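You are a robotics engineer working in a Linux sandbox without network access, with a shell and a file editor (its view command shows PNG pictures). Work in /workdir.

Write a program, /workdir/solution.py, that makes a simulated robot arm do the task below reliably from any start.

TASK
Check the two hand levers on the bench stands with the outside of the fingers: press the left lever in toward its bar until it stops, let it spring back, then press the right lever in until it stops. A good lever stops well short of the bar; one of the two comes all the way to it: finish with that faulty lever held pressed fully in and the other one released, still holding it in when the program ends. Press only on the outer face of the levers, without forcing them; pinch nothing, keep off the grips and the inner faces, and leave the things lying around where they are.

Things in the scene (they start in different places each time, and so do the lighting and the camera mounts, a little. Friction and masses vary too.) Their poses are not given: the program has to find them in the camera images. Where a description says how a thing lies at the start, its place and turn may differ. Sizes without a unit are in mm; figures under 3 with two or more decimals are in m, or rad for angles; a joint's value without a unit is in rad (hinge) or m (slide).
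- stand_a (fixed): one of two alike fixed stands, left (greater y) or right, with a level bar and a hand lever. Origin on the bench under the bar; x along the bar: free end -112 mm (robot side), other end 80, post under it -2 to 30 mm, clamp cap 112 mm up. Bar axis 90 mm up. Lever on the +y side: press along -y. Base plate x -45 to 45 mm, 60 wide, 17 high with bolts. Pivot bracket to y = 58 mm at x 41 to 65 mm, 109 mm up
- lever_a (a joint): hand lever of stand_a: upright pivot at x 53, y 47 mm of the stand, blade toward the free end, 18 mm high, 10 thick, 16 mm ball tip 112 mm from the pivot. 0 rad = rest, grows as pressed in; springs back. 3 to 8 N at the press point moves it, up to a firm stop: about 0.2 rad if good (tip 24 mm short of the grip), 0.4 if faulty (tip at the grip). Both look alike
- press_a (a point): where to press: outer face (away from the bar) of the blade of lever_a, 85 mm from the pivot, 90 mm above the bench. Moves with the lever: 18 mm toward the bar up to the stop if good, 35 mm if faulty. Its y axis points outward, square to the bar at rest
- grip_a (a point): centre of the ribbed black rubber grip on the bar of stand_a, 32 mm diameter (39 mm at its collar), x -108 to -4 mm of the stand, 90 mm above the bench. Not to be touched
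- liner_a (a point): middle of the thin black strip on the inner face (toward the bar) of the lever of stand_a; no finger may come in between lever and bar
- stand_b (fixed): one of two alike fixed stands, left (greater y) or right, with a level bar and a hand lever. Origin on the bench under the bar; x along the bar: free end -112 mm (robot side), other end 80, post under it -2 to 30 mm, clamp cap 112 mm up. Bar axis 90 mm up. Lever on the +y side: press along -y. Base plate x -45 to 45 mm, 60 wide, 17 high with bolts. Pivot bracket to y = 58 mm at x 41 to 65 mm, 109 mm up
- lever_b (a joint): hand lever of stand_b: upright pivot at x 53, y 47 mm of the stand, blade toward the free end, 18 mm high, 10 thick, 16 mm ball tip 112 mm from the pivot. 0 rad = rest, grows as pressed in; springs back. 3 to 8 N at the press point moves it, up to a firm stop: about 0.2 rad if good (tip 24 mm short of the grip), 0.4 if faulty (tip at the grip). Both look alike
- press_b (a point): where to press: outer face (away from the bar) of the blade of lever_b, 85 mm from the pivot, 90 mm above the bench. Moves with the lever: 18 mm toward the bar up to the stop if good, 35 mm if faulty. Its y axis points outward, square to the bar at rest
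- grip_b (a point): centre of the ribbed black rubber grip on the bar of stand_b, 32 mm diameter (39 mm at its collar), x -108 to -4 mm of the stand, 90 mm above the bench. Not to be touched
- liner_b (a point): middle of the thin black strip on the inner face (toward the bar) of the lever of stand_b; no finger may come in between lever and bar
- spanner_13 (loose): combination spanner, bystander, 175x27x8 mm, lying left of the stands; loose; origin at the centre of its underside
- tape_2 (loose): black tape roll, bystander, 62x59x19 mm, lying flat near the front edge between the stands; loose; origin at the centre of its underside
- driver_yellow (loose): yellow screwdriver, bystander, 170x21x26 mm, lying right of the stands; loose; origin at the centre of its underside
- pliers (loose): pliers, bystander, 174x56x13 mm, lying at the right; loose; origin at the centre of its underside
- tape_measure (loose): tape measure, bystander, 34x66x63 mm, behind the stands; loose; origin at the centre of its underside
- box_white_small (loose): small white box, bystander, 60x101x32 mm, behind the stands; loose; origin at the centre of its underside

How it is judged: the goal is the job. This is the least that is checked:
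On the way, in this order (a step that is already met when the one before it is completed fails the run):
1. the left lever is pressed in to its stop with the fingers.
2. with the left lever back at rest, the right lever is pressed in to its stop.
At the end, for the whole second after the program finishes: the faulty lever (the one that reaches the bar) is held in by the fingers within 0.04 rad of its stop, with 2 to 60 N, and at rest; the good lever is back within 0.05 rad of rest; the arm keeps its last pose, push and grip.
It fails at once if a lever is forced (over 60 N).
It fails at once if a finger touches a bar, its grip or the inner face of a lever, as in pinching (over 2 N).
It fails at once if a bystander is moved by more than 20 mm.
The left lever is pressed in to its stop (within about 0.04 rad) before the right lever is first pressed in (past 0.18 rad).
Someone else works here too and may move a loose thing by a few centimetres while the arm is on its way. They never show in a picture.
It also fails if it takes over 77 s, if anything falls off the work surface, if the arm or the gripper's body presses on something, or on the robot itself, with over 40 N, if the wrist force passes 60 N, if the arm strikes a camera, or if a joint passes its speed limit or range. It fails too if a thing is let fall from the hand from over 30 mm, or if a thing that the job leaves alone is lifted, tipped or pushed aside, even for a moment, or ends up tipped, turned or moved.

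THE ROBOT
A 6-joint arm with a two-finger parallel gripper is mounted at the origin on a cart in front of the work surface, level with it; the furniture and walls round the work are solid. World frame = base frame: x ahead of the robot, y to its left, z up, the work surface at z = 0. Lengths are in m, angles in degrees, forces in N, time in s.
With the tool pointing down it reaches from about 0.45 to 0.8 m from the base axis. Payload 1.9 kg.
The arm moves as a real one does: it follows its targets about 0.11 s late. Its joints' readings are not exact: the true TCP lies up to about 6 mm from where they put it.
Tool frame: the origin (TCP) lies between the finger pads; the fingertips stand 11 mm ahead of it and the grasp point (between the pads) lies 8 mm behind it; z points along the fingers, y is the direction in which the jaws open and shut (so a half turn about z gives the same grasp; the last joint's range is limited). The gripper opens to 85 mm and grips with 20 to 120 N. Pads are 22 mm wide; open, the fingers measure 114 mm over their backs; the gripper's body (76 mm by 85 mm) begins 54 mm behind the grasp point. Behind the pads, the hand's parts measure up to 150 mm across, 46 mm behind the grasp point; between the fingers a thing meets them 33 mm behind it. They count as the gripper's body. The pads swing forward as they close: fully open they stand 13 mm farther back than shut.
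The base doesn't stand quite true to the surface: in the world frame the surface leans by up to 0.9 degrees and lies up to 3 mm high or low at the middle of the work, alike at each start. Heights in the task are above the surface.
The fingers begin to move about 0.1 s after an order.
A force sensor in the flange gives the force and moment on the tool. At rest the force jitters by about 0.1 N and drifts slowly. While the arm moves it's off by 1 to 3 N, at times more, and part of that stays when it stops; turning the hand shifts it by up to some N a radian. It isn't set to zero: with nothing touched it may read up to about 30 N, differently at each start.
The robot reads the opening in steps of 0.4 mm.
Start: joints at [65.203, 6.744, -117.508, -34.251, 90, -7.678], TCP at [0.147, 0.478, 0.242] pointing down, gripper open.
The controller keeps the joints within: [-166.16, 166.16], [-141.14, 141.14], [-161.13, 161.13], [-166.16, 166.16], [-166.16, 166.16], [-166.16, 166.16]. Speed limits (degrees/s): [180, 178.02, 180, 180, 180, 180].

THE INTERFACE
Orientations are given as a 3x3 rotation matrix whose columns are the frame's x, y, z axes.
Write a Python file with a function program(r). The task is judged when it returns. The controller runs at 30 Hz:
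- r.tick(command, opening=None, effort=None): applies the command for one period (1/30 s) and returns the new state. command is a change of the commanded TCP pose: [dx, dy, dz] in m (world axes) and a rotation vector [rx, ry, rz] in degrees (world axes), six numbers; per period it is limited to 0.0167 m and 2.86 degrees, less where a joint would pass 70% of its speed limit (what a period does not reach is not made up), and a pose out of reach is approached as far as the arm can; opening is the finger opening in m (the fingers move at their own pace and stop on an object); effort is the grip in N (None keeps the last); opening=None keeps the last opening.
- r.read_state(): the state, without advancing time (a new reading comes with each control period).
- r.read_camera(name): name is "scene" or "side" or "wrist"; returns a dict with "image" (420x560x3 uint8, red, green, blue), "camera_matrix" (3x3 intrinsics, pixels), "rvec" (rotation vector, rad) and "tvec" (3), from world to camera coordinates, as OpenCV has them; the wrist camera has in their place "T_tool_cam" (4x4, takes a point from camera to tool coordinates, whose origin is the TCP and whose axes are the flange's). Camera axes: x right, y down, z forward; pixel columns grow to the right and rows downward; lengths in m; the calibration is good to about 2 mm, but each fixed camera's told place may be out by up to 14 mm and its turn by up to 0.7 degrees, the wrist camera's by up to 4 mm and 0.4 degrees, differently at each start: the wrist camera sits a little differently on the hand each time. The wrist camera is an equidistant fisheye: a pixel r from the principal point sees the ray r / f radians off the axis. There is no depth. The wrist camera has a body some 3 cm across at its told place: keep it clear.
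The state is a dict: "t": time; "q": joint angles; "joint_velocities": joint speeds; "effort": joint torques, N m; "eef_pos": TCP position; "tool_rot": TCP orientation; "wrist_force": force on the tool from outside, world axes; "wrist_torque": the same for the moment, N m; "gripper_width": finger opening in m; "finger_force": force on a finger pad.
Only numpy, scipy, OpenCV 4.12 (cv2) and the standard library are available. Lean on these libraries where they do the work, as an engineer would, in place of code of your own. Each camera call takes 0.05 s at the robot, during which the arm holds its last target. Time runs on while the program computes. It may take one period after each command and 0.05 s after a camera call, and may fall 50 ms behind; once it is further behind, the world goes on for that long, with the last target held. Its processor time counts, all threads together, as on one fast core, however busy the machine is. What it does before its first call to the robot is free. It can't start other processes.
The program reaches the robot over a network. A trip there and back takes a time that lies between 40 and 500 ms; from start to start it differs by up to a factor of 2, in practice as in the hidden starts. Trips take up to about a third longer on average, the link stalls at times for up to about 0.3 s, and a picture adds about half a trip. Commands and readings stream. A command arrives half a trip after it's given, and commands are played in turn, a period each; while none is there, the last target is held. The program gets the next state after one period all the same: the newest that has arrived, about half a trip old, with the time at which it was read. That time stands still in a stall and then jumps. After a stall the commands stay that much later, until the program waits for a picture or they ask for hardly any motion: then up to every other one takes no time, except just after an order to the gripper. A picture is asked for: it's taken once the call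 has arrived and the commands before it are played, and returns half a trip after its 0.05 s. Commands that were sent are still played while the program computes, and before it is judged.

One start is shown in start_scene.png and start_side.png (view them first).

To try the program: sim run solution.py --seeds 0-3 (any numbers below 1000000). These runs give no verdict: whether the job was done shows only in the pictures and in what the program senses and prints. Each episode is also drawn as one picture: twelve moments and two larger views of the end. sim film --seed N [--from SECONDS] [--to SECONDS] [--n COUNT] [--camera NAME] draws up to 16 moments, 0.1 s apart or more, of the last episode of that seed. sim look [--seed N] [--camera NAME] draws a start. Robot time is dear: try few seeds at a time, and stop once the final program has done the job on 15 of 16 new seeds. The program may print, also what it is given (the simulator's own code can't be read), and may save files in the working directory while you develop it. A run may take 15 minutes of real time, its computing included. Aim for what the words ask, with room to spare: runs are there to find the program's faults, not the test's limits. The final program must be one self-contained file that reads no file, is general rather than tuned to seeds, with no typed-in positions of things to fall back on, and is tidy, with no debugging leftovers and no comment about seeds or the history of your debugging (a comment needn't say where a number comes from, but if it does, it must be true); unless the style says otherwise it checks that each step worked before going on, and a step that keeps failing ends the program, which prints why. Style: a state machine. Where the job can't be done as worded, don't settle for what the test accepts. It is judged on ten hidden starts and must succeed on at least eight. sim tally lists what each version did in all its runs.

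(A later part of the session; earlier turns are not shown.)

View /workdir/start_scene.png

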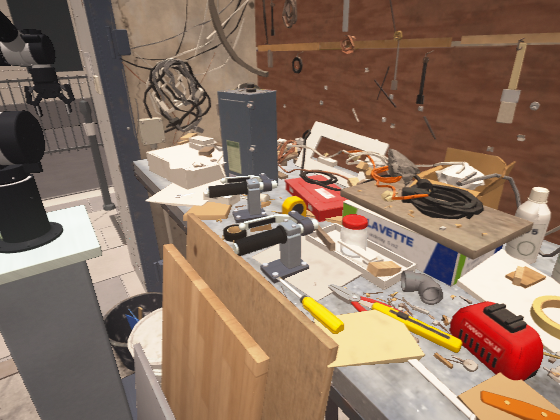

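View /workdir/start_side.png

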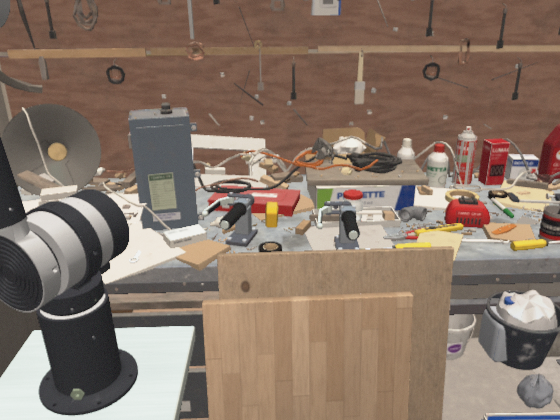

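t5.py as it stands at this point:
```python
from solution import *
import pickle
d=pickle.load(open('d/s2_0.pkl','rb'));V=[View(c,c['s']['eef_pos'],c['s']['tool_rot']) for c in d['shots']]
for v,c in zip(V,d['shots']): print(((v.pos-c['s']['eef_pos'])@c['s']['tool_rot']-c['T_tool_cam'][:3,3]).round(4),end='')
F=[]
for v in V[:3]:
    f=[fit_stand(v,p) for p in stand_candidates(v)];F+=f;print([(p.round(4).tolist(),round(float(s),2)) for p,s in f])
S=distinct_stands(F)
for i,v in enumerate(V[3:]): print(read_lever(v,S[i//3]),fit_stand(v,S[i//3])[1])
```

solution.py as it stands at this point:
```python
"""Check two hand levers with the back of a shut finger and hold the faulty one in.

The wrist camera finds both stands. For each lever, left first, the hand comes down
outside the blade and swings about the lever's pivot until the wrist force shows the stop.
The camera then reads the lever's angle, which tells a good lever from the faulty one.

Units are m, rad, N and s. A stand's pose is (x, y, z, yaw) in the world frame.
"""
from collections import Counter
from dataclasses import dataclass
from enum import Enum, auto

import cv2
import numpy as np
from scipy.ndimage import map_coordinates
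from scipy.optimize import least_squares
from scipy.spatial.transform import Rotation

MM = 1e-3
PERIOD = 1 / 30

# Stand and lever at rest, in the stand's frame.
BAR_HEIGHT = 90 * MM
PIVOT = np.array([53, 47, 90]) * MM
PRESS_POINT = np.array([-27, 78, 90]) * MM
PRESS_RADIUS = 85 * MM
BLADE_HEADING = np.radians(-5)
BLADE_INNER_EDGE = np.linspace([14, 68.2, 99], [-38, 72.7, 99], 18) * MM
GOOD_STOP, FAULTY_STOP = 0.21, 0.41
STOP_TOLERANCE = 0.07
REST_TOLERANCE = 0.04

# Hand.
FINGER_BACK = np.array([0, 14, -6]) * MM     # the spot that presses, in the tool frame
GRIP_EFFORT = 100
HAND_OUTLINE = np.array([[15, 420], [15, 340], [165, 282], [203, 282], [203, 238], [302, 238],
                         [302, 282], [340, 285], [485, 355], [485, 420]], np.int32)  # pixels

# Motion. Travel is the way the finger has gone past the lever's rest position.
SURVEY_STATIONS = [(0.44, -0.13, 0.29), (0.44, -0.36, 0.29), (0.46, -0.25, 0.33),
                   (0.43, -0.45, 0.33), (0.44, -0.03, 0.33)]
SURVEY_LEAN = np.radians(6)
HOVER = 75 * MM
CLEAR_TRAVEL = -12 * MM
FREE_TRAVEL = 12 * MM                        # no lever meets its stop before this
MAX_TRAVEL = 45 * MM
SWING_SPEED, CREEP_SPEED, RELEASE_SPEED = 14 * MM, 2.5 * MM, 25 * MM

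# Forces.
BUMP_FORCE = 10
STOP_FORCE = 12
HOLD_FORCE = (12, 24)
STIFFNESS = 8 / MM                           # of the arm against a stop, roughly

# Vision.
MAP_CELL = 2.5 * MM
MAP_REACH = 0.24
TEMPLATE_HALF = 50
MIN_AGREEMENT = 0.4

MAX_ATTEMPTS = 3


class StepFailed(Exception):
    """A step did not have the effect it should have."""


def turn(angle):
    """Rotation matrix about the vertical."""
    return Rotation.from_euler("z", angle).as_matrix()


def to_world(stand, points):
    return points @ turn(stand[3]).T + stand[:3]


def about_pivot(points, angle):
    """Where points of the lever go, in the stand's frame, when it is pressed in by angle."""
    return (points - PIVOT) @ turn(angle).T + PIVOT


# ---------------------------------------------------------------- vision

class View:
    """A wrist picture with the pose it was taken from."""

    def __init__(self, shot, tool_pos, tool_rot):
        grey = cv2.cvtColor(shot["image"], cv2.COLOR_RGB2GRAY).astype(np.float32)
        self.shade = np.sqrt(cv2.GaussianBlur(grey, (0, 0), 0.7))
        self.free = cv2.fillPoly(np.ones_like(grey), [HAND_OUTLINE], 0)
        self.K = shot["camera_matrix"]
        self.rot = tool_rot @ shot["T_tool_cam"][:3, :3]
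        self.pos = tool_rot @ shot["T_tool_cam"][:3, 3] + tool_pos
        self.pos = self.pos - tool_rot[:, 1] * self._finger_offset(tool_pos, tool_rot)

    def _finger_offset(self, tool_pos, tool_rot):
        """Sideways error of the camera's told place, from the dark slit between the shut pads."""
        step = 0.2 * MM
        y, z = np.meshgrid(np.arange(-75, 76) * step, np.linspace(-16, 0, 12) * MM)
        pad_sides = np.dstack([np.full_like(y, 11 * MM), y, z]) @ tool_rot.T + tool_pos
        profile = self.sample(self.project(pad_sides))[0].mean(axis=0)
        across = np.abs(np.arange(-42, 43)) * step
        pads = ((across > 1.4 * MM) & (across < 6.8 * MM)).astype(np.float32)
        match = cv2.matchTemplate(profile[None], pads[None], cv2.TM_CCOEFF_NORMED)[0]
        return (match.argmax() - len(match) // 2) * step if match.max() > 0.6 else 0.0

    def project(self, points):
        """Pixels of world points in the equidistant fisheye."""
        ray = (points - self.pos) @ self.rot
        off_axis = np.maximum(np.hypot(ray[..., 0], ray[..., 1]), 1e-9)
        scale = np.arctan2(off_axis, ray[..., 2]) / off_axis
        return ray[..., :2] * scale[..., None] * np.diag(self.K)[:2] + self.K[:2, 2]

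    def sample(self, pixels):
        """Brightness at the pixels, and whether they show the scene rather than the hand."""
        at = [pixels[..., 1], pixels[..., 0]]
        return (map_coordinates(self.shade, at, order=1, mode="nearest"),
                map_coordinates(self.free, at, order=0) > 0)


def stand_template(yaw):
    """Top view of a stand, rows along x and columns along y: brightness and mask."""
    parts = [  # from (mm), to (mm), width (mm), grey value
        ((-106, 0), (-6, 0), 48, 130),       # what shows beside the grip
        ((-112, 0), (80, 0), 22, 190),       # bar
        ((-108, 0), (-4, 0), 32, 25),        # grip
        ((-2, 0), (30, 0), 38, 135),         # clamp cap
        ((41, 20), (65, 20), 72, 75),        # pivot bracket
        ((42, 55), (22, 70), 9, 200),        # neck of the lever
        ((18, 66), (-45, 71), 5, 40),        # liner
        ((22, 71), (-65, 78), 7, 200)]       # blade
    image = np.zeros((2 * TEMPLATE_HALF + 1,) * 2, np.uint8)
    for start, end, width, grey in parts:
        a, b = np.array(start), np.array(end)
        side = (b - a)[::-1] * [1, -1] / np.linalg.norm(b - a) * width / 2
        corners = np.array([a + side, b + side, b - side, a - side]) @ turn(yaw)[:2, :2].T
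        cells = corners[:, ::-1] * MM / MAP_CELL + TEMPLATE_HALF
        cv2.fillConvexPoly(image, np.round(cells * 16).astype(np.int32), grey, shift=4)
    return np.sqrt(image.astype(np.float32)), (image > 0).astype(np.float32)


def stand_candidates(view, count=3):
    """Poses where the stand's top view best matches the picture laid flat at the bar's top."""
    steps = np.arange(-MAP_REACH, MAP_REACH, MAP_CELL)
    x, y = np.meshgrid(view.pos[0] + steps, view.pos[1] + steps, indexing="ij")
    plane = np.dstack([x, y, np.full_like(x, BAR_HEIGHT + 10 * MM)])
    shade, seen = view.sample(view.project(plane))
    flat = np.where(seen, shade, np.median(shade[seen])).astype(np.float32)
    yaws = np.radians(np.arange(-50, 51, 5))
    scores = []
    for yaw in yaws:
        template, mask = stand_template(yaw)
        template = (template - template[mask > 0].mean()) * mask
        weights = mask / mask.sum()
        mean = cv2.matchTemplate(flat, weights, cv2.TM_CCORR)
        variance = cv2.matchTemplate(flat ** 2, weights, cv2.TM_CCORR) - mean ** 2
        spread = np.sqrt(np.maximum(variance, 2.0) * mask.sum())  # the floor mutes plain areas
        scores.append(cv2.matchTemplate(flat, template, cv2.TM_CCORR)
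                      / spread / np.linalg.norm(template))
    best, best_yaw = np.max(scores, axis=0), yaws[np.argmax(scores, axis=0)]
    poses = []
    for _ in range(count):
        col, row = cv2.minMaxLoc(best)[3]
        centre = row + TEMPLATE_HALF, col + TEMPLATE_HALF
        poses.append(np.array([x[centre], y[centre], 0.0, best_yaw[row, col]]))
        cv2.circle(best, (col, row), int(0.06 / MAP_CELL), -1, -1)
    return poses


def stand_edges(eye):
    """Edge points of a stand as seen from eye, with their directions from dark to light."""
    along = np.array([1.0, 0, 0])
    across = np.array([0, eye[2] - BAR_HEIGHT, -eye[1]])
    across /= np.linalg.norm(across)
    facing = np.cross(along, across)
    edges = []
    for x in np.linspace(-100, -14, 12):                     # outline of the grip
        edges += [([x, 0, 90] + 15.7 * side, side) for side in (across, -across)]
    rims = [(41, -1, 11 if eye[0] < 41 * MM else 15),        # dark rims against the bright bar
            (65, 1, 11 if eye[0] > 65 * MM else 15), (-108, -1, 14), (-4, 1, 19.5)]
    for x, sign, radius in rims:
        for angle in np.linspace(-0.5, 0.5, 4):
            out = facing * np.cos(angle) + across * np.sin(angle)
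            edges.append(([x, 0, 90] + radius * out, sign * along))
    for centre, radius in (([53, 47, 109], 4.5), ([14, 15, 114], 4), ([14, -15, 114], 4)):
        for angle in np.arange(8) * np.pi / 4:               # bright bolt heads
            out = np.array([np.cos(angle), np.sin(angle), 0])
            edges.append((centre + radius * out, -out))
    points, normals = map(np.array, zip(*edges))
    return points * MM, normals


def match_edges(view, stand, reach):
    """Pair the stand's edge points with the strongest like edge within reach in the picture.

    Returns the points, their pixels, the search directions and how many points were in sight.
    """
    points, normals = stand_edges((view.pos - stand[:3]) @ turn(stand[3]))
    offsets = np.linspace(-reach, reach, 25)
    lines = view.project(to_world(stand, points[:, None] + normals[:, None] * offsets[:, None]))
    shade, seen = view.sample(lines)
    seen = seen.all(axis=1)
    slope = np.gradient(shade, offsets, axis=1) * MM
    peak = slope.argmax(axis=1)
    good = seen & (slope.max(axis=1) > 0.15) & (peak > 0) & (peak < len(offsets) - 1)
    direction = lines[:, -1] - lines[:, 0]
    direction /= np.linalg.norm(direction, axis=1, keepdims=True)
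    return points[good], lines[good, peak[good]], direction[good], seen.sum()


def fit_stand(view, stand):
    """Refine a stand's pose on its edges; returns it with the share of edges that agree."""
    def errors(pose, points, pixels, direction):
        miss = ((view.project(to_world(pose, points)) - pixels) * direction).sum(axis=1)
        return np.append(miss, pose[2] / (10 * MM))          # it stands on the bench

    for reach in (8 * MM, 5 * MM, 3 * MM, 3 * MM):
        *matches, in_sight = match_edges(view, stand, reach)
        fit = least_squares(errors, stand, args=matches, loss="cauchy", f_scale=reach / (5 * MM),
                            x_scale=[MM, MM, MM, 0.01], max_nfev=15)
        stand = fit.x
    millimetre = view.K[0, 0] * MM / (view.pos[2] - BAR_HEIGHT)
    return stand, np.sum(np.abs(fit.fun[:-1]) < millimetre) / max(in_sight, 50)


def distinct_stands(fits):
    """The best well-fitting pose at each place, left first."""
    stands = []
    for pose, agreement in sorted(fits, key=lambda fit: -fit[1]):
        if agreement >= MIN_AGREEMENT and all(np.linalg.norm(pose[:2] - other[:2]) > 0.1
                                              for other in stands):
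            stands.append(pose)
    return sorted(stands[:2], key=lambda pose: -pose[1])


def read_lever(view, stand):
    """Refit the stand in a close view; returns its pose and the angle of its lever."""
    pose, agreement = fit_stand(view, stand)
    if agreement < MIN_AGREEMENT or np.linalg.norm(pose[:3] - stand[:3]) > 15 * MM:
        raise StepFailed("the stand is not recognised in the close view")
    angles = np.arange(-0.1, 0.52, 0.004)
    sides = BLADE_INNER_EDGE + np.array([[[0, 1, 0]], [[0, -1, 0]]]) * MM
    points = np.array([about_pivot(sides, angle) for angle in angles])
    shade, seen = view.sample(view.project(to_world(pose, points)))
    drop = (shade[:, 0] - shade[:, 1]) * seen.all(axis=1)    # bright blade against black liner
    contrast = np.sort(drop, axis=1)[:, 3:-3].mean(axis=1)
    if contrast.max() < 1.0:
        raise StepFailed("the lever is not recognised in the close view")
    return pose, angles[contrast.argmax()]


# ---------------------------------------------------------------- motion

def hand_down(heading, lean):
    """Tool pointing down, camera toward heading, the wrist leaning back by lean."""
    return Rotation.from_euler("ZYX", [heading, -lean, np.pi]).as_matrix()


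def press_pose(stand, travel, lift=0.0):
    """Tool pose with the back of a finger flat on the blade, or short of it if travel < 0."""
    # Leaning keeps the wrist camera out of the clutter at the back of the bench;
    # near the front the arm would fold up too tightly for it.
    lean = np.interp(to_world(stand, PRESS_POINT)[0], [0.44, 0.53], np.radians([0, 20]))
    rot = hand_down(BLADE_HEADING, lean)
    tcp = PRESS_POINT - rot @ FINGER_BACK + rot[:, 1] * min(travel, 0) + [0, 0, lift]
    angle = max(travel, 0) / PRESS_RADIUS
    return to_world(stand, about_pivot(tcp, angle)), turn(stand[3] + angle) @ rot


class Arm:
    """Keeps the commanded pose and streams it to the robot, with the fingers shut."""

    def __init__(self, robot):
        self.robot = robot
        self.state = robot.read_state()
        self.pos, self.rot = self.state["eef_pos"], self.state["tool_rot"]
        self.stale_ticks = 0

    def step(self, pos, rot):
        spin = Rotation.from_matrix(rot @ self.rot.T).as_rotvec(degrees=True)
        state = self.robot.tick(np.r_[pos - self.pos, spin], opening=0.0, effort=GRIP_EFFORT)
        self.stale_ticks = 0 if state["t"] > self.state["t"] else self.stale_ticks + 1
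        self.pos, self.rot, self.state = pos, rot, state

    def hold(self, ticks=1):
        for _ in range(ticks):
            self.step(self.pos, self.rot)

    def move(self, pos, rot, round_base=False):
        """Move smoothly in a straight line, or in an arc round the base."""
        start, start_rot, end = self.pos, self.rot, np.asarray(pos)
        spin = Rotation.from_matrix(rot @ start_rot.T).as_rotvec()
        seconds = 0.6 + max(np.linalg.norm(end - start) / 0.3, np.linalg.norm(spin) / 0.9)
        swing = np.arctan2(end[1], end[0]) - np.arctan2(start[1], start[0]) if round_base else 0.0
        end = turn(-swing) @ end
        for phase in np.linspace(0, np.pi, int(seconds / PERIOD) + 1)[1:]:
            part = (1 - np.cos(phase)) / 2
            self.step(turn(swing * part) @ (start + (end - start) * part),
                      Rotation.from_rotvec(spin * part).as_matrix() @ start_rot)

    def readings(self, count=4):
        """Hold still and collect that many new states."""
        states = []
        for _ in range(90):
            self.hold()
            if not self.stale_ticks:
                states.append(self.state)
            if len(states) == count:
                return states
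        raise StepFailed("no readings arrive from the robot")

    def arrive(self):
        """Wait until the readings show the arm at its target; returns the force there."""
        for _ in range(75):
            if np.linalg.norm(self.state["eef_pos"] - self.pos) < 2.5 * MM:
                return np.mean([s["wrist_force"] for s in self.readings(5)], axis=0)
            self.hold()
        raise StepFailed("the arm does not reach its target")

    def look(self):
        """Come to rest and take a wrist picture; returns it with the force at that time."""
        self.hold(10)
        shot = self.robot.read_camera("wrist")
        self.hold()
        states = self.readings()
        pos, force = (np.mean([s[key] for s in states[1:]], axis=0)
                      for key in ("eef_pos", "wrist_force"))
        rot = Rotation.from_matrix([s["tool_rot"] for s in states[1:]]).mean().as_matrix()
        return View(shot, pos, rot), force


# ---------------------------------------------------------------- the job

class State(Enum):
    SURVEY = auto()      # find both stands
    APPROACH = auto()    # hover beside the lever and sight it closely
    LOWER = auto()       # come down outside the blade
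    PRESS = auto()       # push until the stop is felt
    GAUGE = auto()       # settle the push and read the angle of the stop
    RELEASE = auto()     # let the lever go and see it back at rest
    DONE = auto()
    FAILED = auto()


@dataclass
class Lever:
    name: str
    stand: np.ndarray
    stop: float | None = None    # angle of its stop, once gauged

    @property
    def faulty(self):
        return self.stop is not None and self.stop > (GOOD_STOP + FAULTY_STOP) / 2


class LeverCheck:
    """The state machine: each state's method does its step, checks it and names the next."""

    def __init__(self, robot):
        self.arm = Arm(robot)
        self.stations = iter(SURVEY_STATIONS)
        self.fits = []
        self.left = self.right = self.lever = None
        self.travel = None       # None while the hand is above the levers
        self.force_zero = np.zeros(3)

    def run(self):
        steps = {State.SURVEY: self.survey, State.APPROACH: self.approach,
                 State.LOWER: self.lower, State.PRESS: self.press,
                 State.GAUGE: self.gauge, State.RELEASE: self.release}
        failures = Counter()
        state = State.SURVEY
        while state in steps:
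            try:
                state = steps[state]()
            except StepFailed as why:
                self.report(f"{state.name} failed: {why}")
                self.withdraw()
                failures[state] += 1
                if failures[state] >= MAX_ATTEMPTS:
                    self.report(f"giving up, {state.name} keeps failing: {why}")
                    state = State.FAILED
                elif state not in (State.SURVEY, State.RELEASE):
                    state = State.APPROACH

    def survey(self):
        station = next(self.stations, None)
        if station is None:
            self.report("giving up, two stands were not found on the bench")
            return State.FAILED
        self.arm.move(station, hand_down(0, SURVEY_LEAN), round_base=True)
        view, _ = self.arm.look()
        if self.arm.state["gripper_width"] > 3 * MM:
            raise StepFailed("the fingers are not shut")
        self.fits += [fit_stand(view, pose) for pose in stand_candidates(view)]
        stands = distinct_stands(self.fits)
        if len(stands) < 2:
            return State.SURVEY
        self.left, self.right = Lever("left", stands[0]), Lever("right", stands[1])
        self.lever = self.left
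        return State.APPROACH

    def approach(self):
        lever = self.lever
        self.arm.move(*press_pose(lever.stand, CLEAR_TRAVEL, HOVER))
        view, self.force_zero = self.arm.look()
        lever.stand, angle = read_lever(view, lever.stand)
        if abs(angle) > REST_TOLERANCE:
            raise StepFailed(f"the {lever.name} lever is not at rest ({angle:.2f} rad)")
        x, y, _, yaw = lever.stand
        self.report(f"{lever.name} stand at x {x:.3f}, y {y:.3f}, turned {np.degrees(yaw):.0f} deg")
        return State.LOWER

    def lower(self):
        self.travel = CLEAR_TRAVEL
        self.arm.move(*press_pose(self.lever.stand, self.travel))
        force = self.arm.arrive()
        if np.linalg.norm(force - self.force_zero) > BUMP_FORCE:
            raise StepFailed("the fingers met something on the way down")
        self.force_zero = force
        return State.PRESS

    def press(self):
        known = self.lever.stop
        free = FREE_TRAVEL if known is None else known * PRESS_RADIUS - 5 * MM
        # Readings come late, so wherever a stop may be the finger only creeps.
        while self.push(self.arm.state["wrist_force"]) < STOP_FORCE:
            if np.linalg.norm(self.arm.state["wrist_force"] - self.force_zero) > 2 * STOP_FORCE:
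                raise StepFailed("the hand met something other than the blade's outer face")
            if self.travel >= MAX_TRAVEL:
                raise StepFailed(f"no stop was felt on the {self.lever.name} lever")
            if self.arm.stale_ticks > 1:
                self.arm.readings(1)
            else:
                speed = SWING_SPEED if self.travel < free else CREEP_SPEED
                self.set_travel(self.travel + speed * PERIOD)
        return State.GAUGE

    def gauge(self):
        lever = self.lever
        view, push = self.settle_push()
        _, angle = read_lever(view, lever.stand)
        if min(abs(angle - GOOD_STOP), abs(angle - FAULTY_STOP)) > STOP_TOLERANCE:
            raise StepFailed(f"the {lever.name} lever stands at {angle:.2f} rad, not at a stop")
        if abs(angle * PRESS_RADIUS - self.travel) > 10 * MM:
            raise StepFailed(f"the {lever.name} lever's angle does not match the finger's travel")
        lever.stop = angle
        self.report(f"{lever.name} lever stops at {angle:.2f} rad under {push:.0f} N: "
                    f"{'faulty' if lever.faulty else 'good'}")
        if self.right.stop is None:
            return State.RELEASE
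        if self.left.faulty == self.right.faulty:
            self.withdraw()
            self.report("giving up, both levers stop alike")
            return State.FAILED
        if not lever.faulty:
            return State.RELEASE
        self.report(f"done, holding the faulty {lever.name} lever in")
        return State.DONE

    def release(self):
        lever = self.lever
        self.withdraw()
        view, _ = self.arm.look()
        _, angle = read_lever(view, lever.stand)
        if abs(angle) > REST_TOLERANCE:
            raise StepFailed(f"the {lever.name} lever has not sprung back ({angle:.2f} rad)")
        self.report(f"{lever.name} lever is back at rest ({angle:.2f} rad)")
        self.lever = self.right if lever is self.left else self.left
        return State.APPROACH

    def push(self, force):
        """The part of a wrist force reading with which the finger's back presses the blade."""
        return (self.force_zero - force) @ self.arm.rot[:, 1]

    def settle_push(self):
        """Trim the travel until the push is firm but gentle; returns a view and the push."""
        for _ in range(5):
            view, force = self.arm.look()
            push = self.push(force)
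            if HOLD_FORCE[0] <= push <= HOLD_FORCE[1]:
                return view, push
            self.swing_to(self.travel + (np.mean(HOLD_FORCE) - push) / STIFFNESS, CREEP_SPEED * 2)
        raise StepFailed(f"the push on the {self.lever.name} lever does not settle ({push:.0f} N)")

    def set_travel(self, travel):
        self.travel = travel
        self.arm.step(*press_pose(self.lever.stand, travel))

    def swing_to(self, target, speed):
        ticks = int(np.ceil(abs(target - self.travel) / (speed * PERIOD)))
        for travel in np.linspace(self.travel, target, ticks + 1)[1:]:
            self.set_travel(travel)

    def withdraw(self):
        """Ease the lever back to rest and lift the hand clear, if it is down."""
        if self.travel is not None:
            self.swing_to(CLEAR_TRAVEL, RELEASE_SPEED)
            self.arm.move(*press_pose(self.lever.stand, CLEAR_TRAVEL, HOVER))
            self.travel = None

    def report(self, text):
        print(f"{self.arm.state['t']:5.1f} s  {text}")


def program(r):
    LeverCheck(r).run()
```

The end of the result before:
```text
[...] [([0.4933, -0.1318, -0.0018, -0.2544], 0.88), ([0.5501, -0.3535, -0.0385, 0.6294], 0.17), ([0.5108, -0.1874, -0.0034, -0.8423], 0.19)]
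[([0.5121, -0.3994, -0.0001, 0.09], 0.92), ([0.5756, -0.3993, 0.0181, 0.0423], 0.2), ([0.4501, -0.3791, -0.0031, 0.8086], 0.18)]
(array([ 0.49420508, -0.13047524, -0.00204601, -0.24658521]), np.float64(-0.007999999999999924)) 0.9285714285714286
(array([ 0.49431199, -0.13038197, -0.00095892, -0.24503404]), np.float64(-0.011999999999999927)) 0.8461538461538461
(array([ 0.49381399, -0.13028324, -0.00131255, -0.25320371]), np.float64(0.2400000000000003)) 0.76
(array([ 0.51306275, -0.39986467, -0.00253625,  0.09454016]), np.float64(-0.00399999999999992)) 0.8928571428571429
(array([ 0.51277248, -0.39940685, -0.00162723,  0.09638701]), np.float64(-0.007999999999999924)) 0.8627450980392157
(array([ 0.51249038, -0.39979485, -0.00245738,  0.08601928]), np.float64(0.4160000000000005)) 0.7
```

```bash
cd /workdir; sed -i 's/np.linspace(-16, 0, 12)/np.linspace(-22, -10, 12)/' solution.py; cat > t6.py <<'E'
from solution import *
import pickle
d=pickle.load(open('d/s2_0.pkl','rb'));ims=[]
for c in d['shots']:
    v=View(c,np.zeros(3),np.eye(3));print(v.pos-c['T_tool_cam'][:3,3])
    y,z=np.meshgrid(np.arange(-75,76)*.0002,np.arange(15,-35,-.2)*MM)
    ims.append(v.sample(v.project(np.dstack([y*0+.011,y,z])))[0]*20)
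cv2.imwrite('z.png',np.hstack(ims).clip(0,255).astype(np.uint8))
E
python3 t6.py
```

View /workdir/z.png

```text
[0.    0.001 0.   ]
[0.    0.001 0.   ]
[0.    0.001 0.   ]
[0.    0.001 0.   ]
[0.    0.001 0.   ]
[0.    0.001 0.   ]
[0.    0.001 0.   ]
[0.    0.001 0.   ]
[0.    0.001 0.   ]
```

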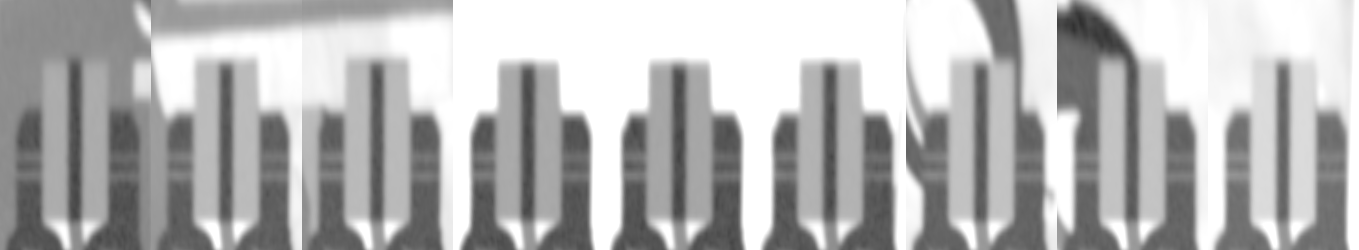

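```bash
cd /workdir; cat solution.py dev_tail.py > dev.py; sim run dev.py --seeds 0-3
```

```text
seed 0: ran (36.78 s, 0.2 s of it while the program computed)
  peaks (forces smoothed over 0.04 s; joint_speed as a share of its limit): {'wrist_N': 14.84, 'joint_speed': 0.28}
  printed:
      8.1 s  left stand at x 0.518, y -0.125, turned 1 deg
     15.3 s  left lever stops at 0.24 rad under 13 N: good
     18.1 s  left lever is back at rest (0.00 rad)
     20.2 s  right stand at x 0.511, y -0.360, turned 13 deg
     33.9 s  right lever stops at 0.43 rad under 17 N: faulty
     33.9 s  done, holding the faulty right lever in
    after: push 17.4 fits [0.84, 0.2, 0.18, 0.8, 0.2, 0.17]
seed 1: ran (48.88 s, 0.2 s of it while the program computed)
  peaks (forces smoothed over 0.04 s; joint_speed as a share of its limit): {'wrist_N': 18.39, 'joint_speed': 0.39}
  printed:
      7.9 s  left stand at x 0.572, y -0.219, turned -5 deg
     21.9 s  left lever stops at 0.42 rad under 13 N: faulty
     25.4 s  left lever is back at rest (0.01 rad)
     27.4 s  right stand at x 0.504, y -0.389, turned 30 deg
     33.7 s  right lever stops at 0.22 rad under 16 N: good
     36.4 s  right lever is back at rest (0.00 rad)
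     38.5 s  left stand at x 0.572, y -0.220, turned -5 deg
     46.0 s  left lever stops at 0.43 rad under 14 N: faulty
     46.0 s  done, holding the faulty left lever in
    after: push 13.8 fits [0.86, 0.14, 0.19, 0.95, 0.18, 0.19]
seed 2: ran (37.63 s, 0.21 s of it while the program computed)
  peaks (forces smoothed over 0.04 s; joint_speed as a share of its limit): {'wrist_N': 20.54, 'joint_speed': 0.29}
  printed:
      8.3 s  left stand at x 0.494, y -0.131, turned -14 deg
     15.8 s  left lever stops at 0.24 rad under 14 N: good
     18.7 s  left lever is back at rest (-0.00 rad)
     20.9 s  right stand at x 0.513, y -0.399, turned 5 deg
     34.7 s  right lever stops at 0.42 rad under 19 N: faulty
     34.7 s  done, holding the faulty right lever in
    after: push 19.1 fits [0.86, 0.1, 0.16, 0.81, 0.17, 0.2]
seed 3: ran (46.64 s, 0.19 s of it while the program computed)
  peaks (forces smoothed over 0.04 s; joint_speed as a share of its limit): {'wrist_N': 18.55, 'joint_speed': 0.32}
  printed:
      7.9 s  left stand at x 0.609, y -0.214, turned 10 deg
     20.9 s  left lever stops at 0.42 rad under 15 N: faulty
     24.3 s  left lever is back at rest (0.00 rad)
     26.4 s  right stand at x 0.502, y -0.425, turned 22 deg
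     32.3 s  right lever stops at 0.22 rad under 16 N: good
     35.1 s  right lever is back at rest (-0.01 rad)
     37.1 s  left stand at x 0.608, y -0.214, turned 10 deg
     43.8 s  left lever stops at 0.42 rad under 14 N: faulty
     43.8 s  done, holding the faulty left lever in
    after: push 14.2 fits [0.87, 0.27, 0.14, 0.88, 0.23, 0.17]
seed 0 drawn, picture: /workdir/pics/film_7_0.png
seed 1 drawn, picture: /workdir/pics/film_7_1.png
seed 2 drawn, picture: /workdir/pics/film_7_2.png
seed 3 drawn, picture: /workdir/pics/film_7_3.png
4 run
```

View /workdir/pics/film_7_3.png

```bash
cd /workdir; ls d; cat > t7.py <<'E'
from solution import *
import pickle,glob
ims=[]
for f in sorted(glob.glob('d/r_*')):
    d=pickle.load(open(f,'rb'));row=[]
    for k in (0,2):
        i,c=d['shots'][k];s=d['log'][i+3];v=View(c,s['eef_pos'],s['tool_rot'])
        a,b=np.mgrid[:350,:450];m=v.project(np.dstack([.8-a*MM,.1-b*MM,0*a])).astype(np.float32)
        im=cv2.remap(c['image'][...,::-1].copy(),m[...,0],m[...,1],cv2.INTER_CUBIC)
        im=(255*(im/255)**.6).astype(np.uint8)
        for x in range(0,350,50):
            for y in range(0,450,50): cv2.drawMarker(im,(y,x),(0,0,255),0,6)
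        row.append(im)
    ims.append(np.vstack(row))
    P=np.array([l['eef_pos']+l['tool_rot']@c['T_tool_cam'][:3,3] for l in d['log']]);P=P[(P[:,2]<.33)&(P[:,1]>-.15)];print(f,P[P[:,0].argmax()], np.min([l['q'][2] for l in d['log']]))
cv2.imwrite('z.png',np.hstack(ims))
E
python3 t7.py
```

View /workdir/z.png

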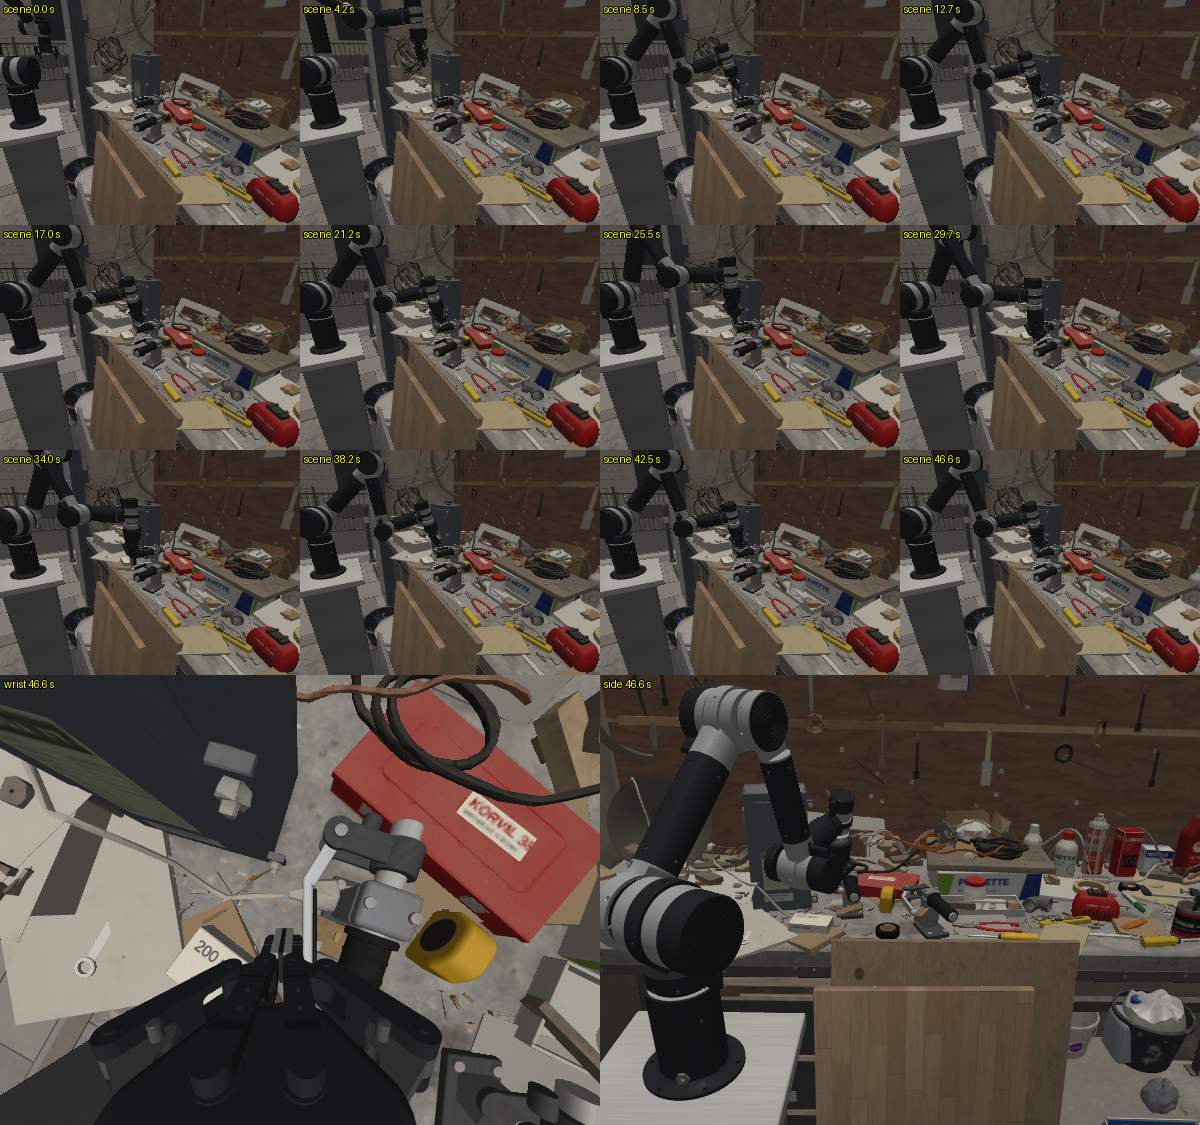

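```text
r_0.494_-0.131.pkl
r_0.518_-0.125.pkl
r_0.572_-0.220.pkl
r_0.608_-0.214.pkl
s0_0.pkl
s1_0.pkl
s2_0.pkl
d/r_0.494_-0.131.pkl [ 0.54378954 -0.05196549  0.29955   ] -140.35174708918535
d/r_0.518_-0.125.pkl [ 0.5438063  -0.03509982  0.23883691] -139.63869174814062
d/r_0.572_-0.220.pkl [ 0.58647999 -0.12827934  0.28633593] -127.89748296626304
d/r_0.608_-0.214.pkl [ 0.6001285  -0.13648849  0.24017512] -125.23728744732273
```

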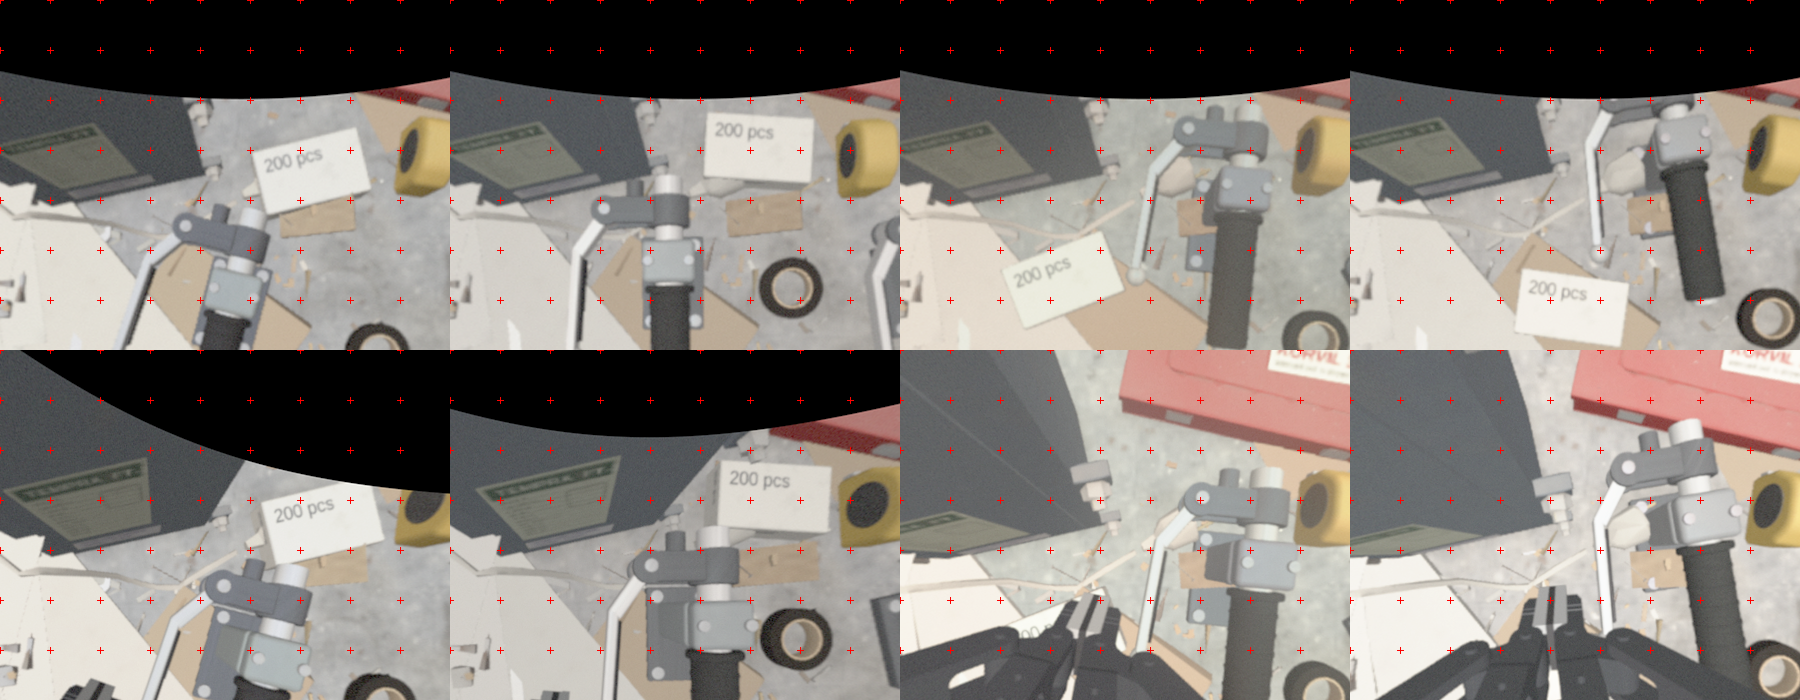

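```bash
cd /workdir; python3 - <<'E'
s=open('solution.py').read()
s=s.replace("""[(0.44, -0.13, 0.29), (0.44, -0.36, 0.29), (0.46, -0.25, 0.33),
                   (0.43, -0.45, 0.33), (0.44, -0.03, 0.33)]""","""[(0.45, -0.16, 0.32), (0.45, -0.37, 0.32), (0.49, -0.27, 0.34),
                   (0.44, -0.47, 0.34), (0.43, -0.05, 0.34)]""")
s=s.replace("SURVEY_LEAN = np.radians(6)","SURVEY_LEAN = np.radians(8)").replace("MAP_REACH = 0.24","MAP_REACH = 0.3")
s=s.replace("[0.44, 0.53], np.radians([0, 20])","[0.44, 0.565], np.radians([0, 30])").replace("[0, 14, -6]","[0, 14, -4]")
s=s.replace("CLEAR_TRAVEL = -12","CLEAR_TRAVEL = -10").replace("0.21, 0.41","0.22, 0.42")
open('solution.py','w').write(s)
E
cat > t8.py <<'E'
from solution import *
import pickle,glob,sys
fs=sorted(glob.glob('d/r_*'));H=200
im=np.full((H*len(fs),1500,3),255,np.uint8)
for k,f in enumerate(fs):
    L=pickle.load(open(f,'rb'))['log']
    for fr in (0,10,20): cv2.line(im,(0,k*H+H-20-fr*6),(1500,k*H+H-20-fr*6),(200,200,200))
    for l in L:
        if l['travel'] is None: continue
        x=int(l['t']*25-100);F=l['tool_rot'].T@(l['wrist_force']-l['zero'])
        for v,c in ((l['push']*6,(0,0,255)),(l['travel']*3e3+30,(0,0,0)),(F[0]*6,(0,200,0)),(F[2]*6,(255,100,0))): cv2.circle(im,(x,int(k*H+H-20-v)),1,c,-1)
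    out=[];armed=False
    for l in L:
        if l['travel'] is None: armed=True;continue
        if armed and l['travel']>-.005 and l['push']>2.2:
            tr=l['travel']-(l['cmd']-l['eef_pos'])@l['tool_rot'][:,1];out.append(round(float(tr)*1e3,1));armed=False
    print(f,out)
cv2.imwrite('z.png',im)
E
python3 t8.py; for i in $(seq 10 25); do sim look --seed $i --camera side >/dev/null; done; python3 -c "
import cv2,numpy as np
im=[cv2.resize(cv2.imread(f'pics/look_{i}.png')[140:280,110:390],None,fx=1.6,fy=1.6) for i in range(10,26)]
cv2.imwrite('z2.png',np.vstack([np.hstack(im[i:i+4]) for i in range(0,16,4)]))"
```

View /workdir/z.png

View /workdir/z2.png

```text
d/r_0.494_-0.131.pkl [0.1, -0.2]
d/r_0.518_-0.125.pkl [0.5, -0.4]
d/r_0.572_-0.220.pkl [1.3, -0.7, 0.5]
d/r_0.608_-0.214.pkl [0.2, -1.0, 0.1]
[ WARN:0@0.124] global loadsave.cpp:275 findDecoder imread_('pics/look_24.png'): can't open/read file: check file path/integrity
Traceback (most recent call last):
  File "<string>", line 3, in <module>
    im=[cv2.resize(cv2.imread(f'pics/look_{i}.png')[140:280,110:390],None,fx=1.6,fy=1.6) for i in range(10,26)]
                   ~~~~~~~~~~~~~~~~~~~~~~~~~~~~~~~~^^^^^^^^^^^^^^^^^
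TypeError: 'NoneType' object is not subscriptable
```

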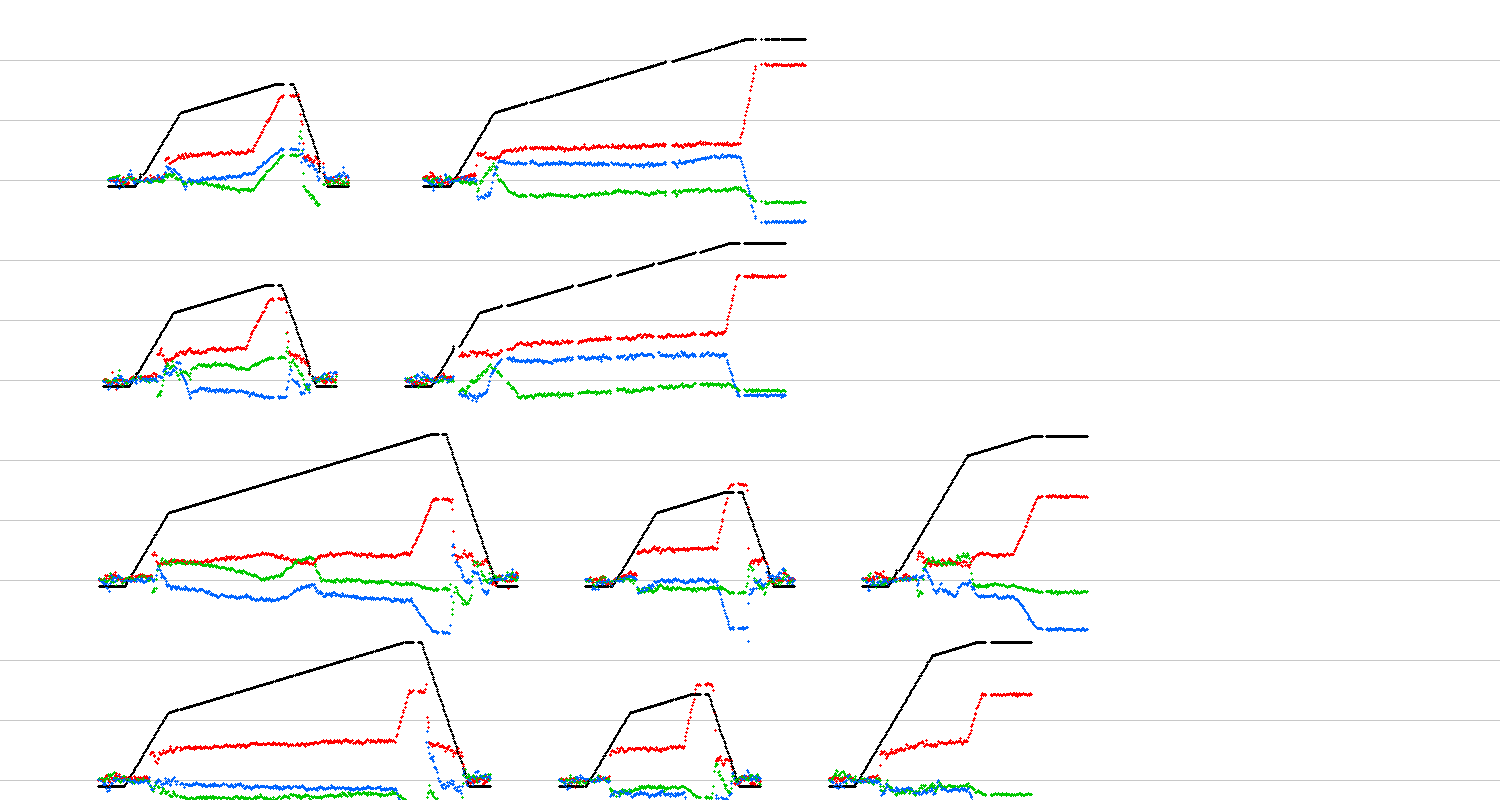

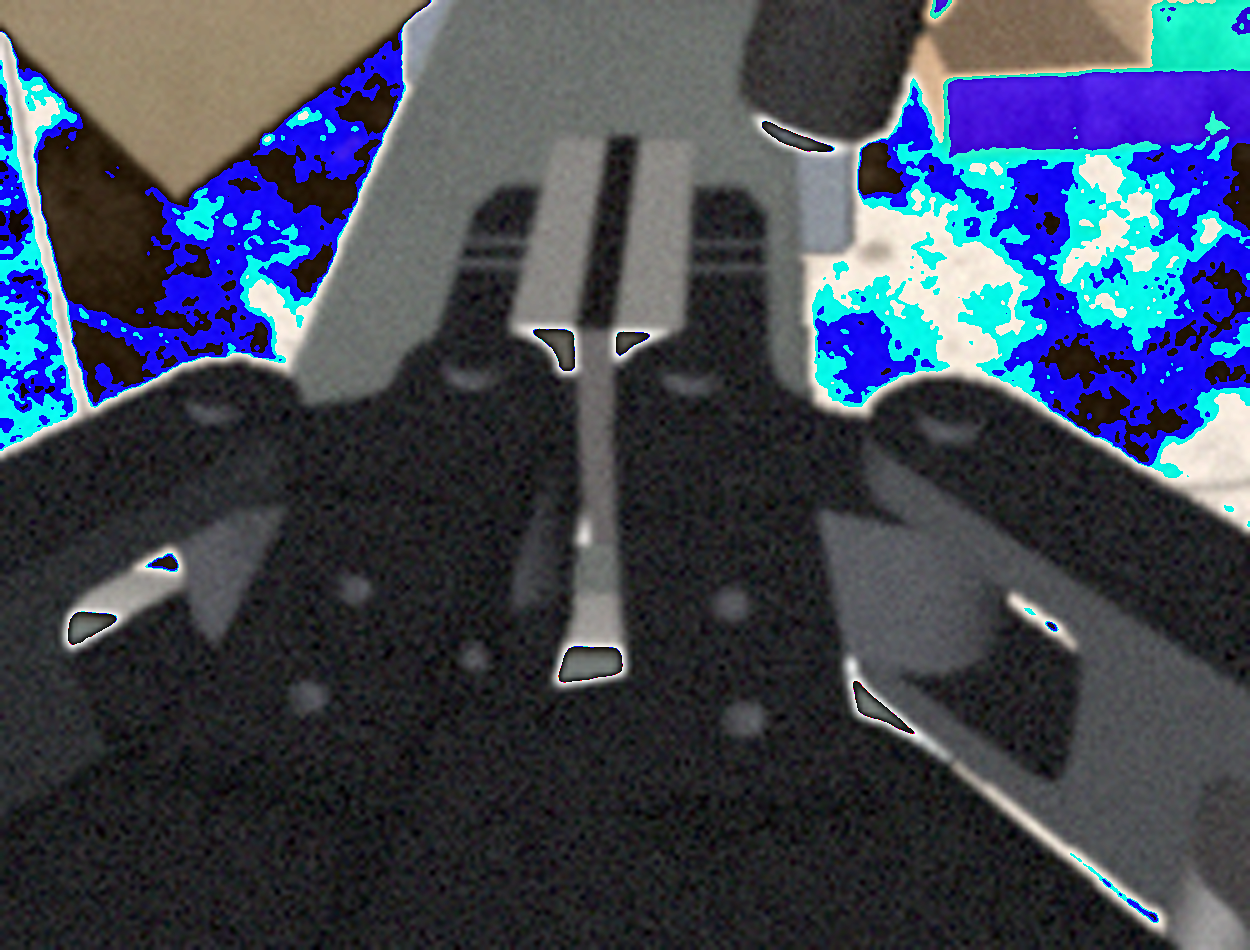

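```bash
cd /workdir; python3 -c "
import cv2,numpy as np
im=[cv2.putText(cv2.resize(cv2.imread(f'pics/look_{i}.png')[140:280,110:390],None,fx=1.6,fy=1.6),str(i+2),(5,20),0,.7,(0,255,255),2) for i in range(8,24)]
cv2.imwrite('z2.png',np.vstack([np.hstack(im[i:i+4]) for i in range(0,16,4)]))"
```

View /workdir/z2.png

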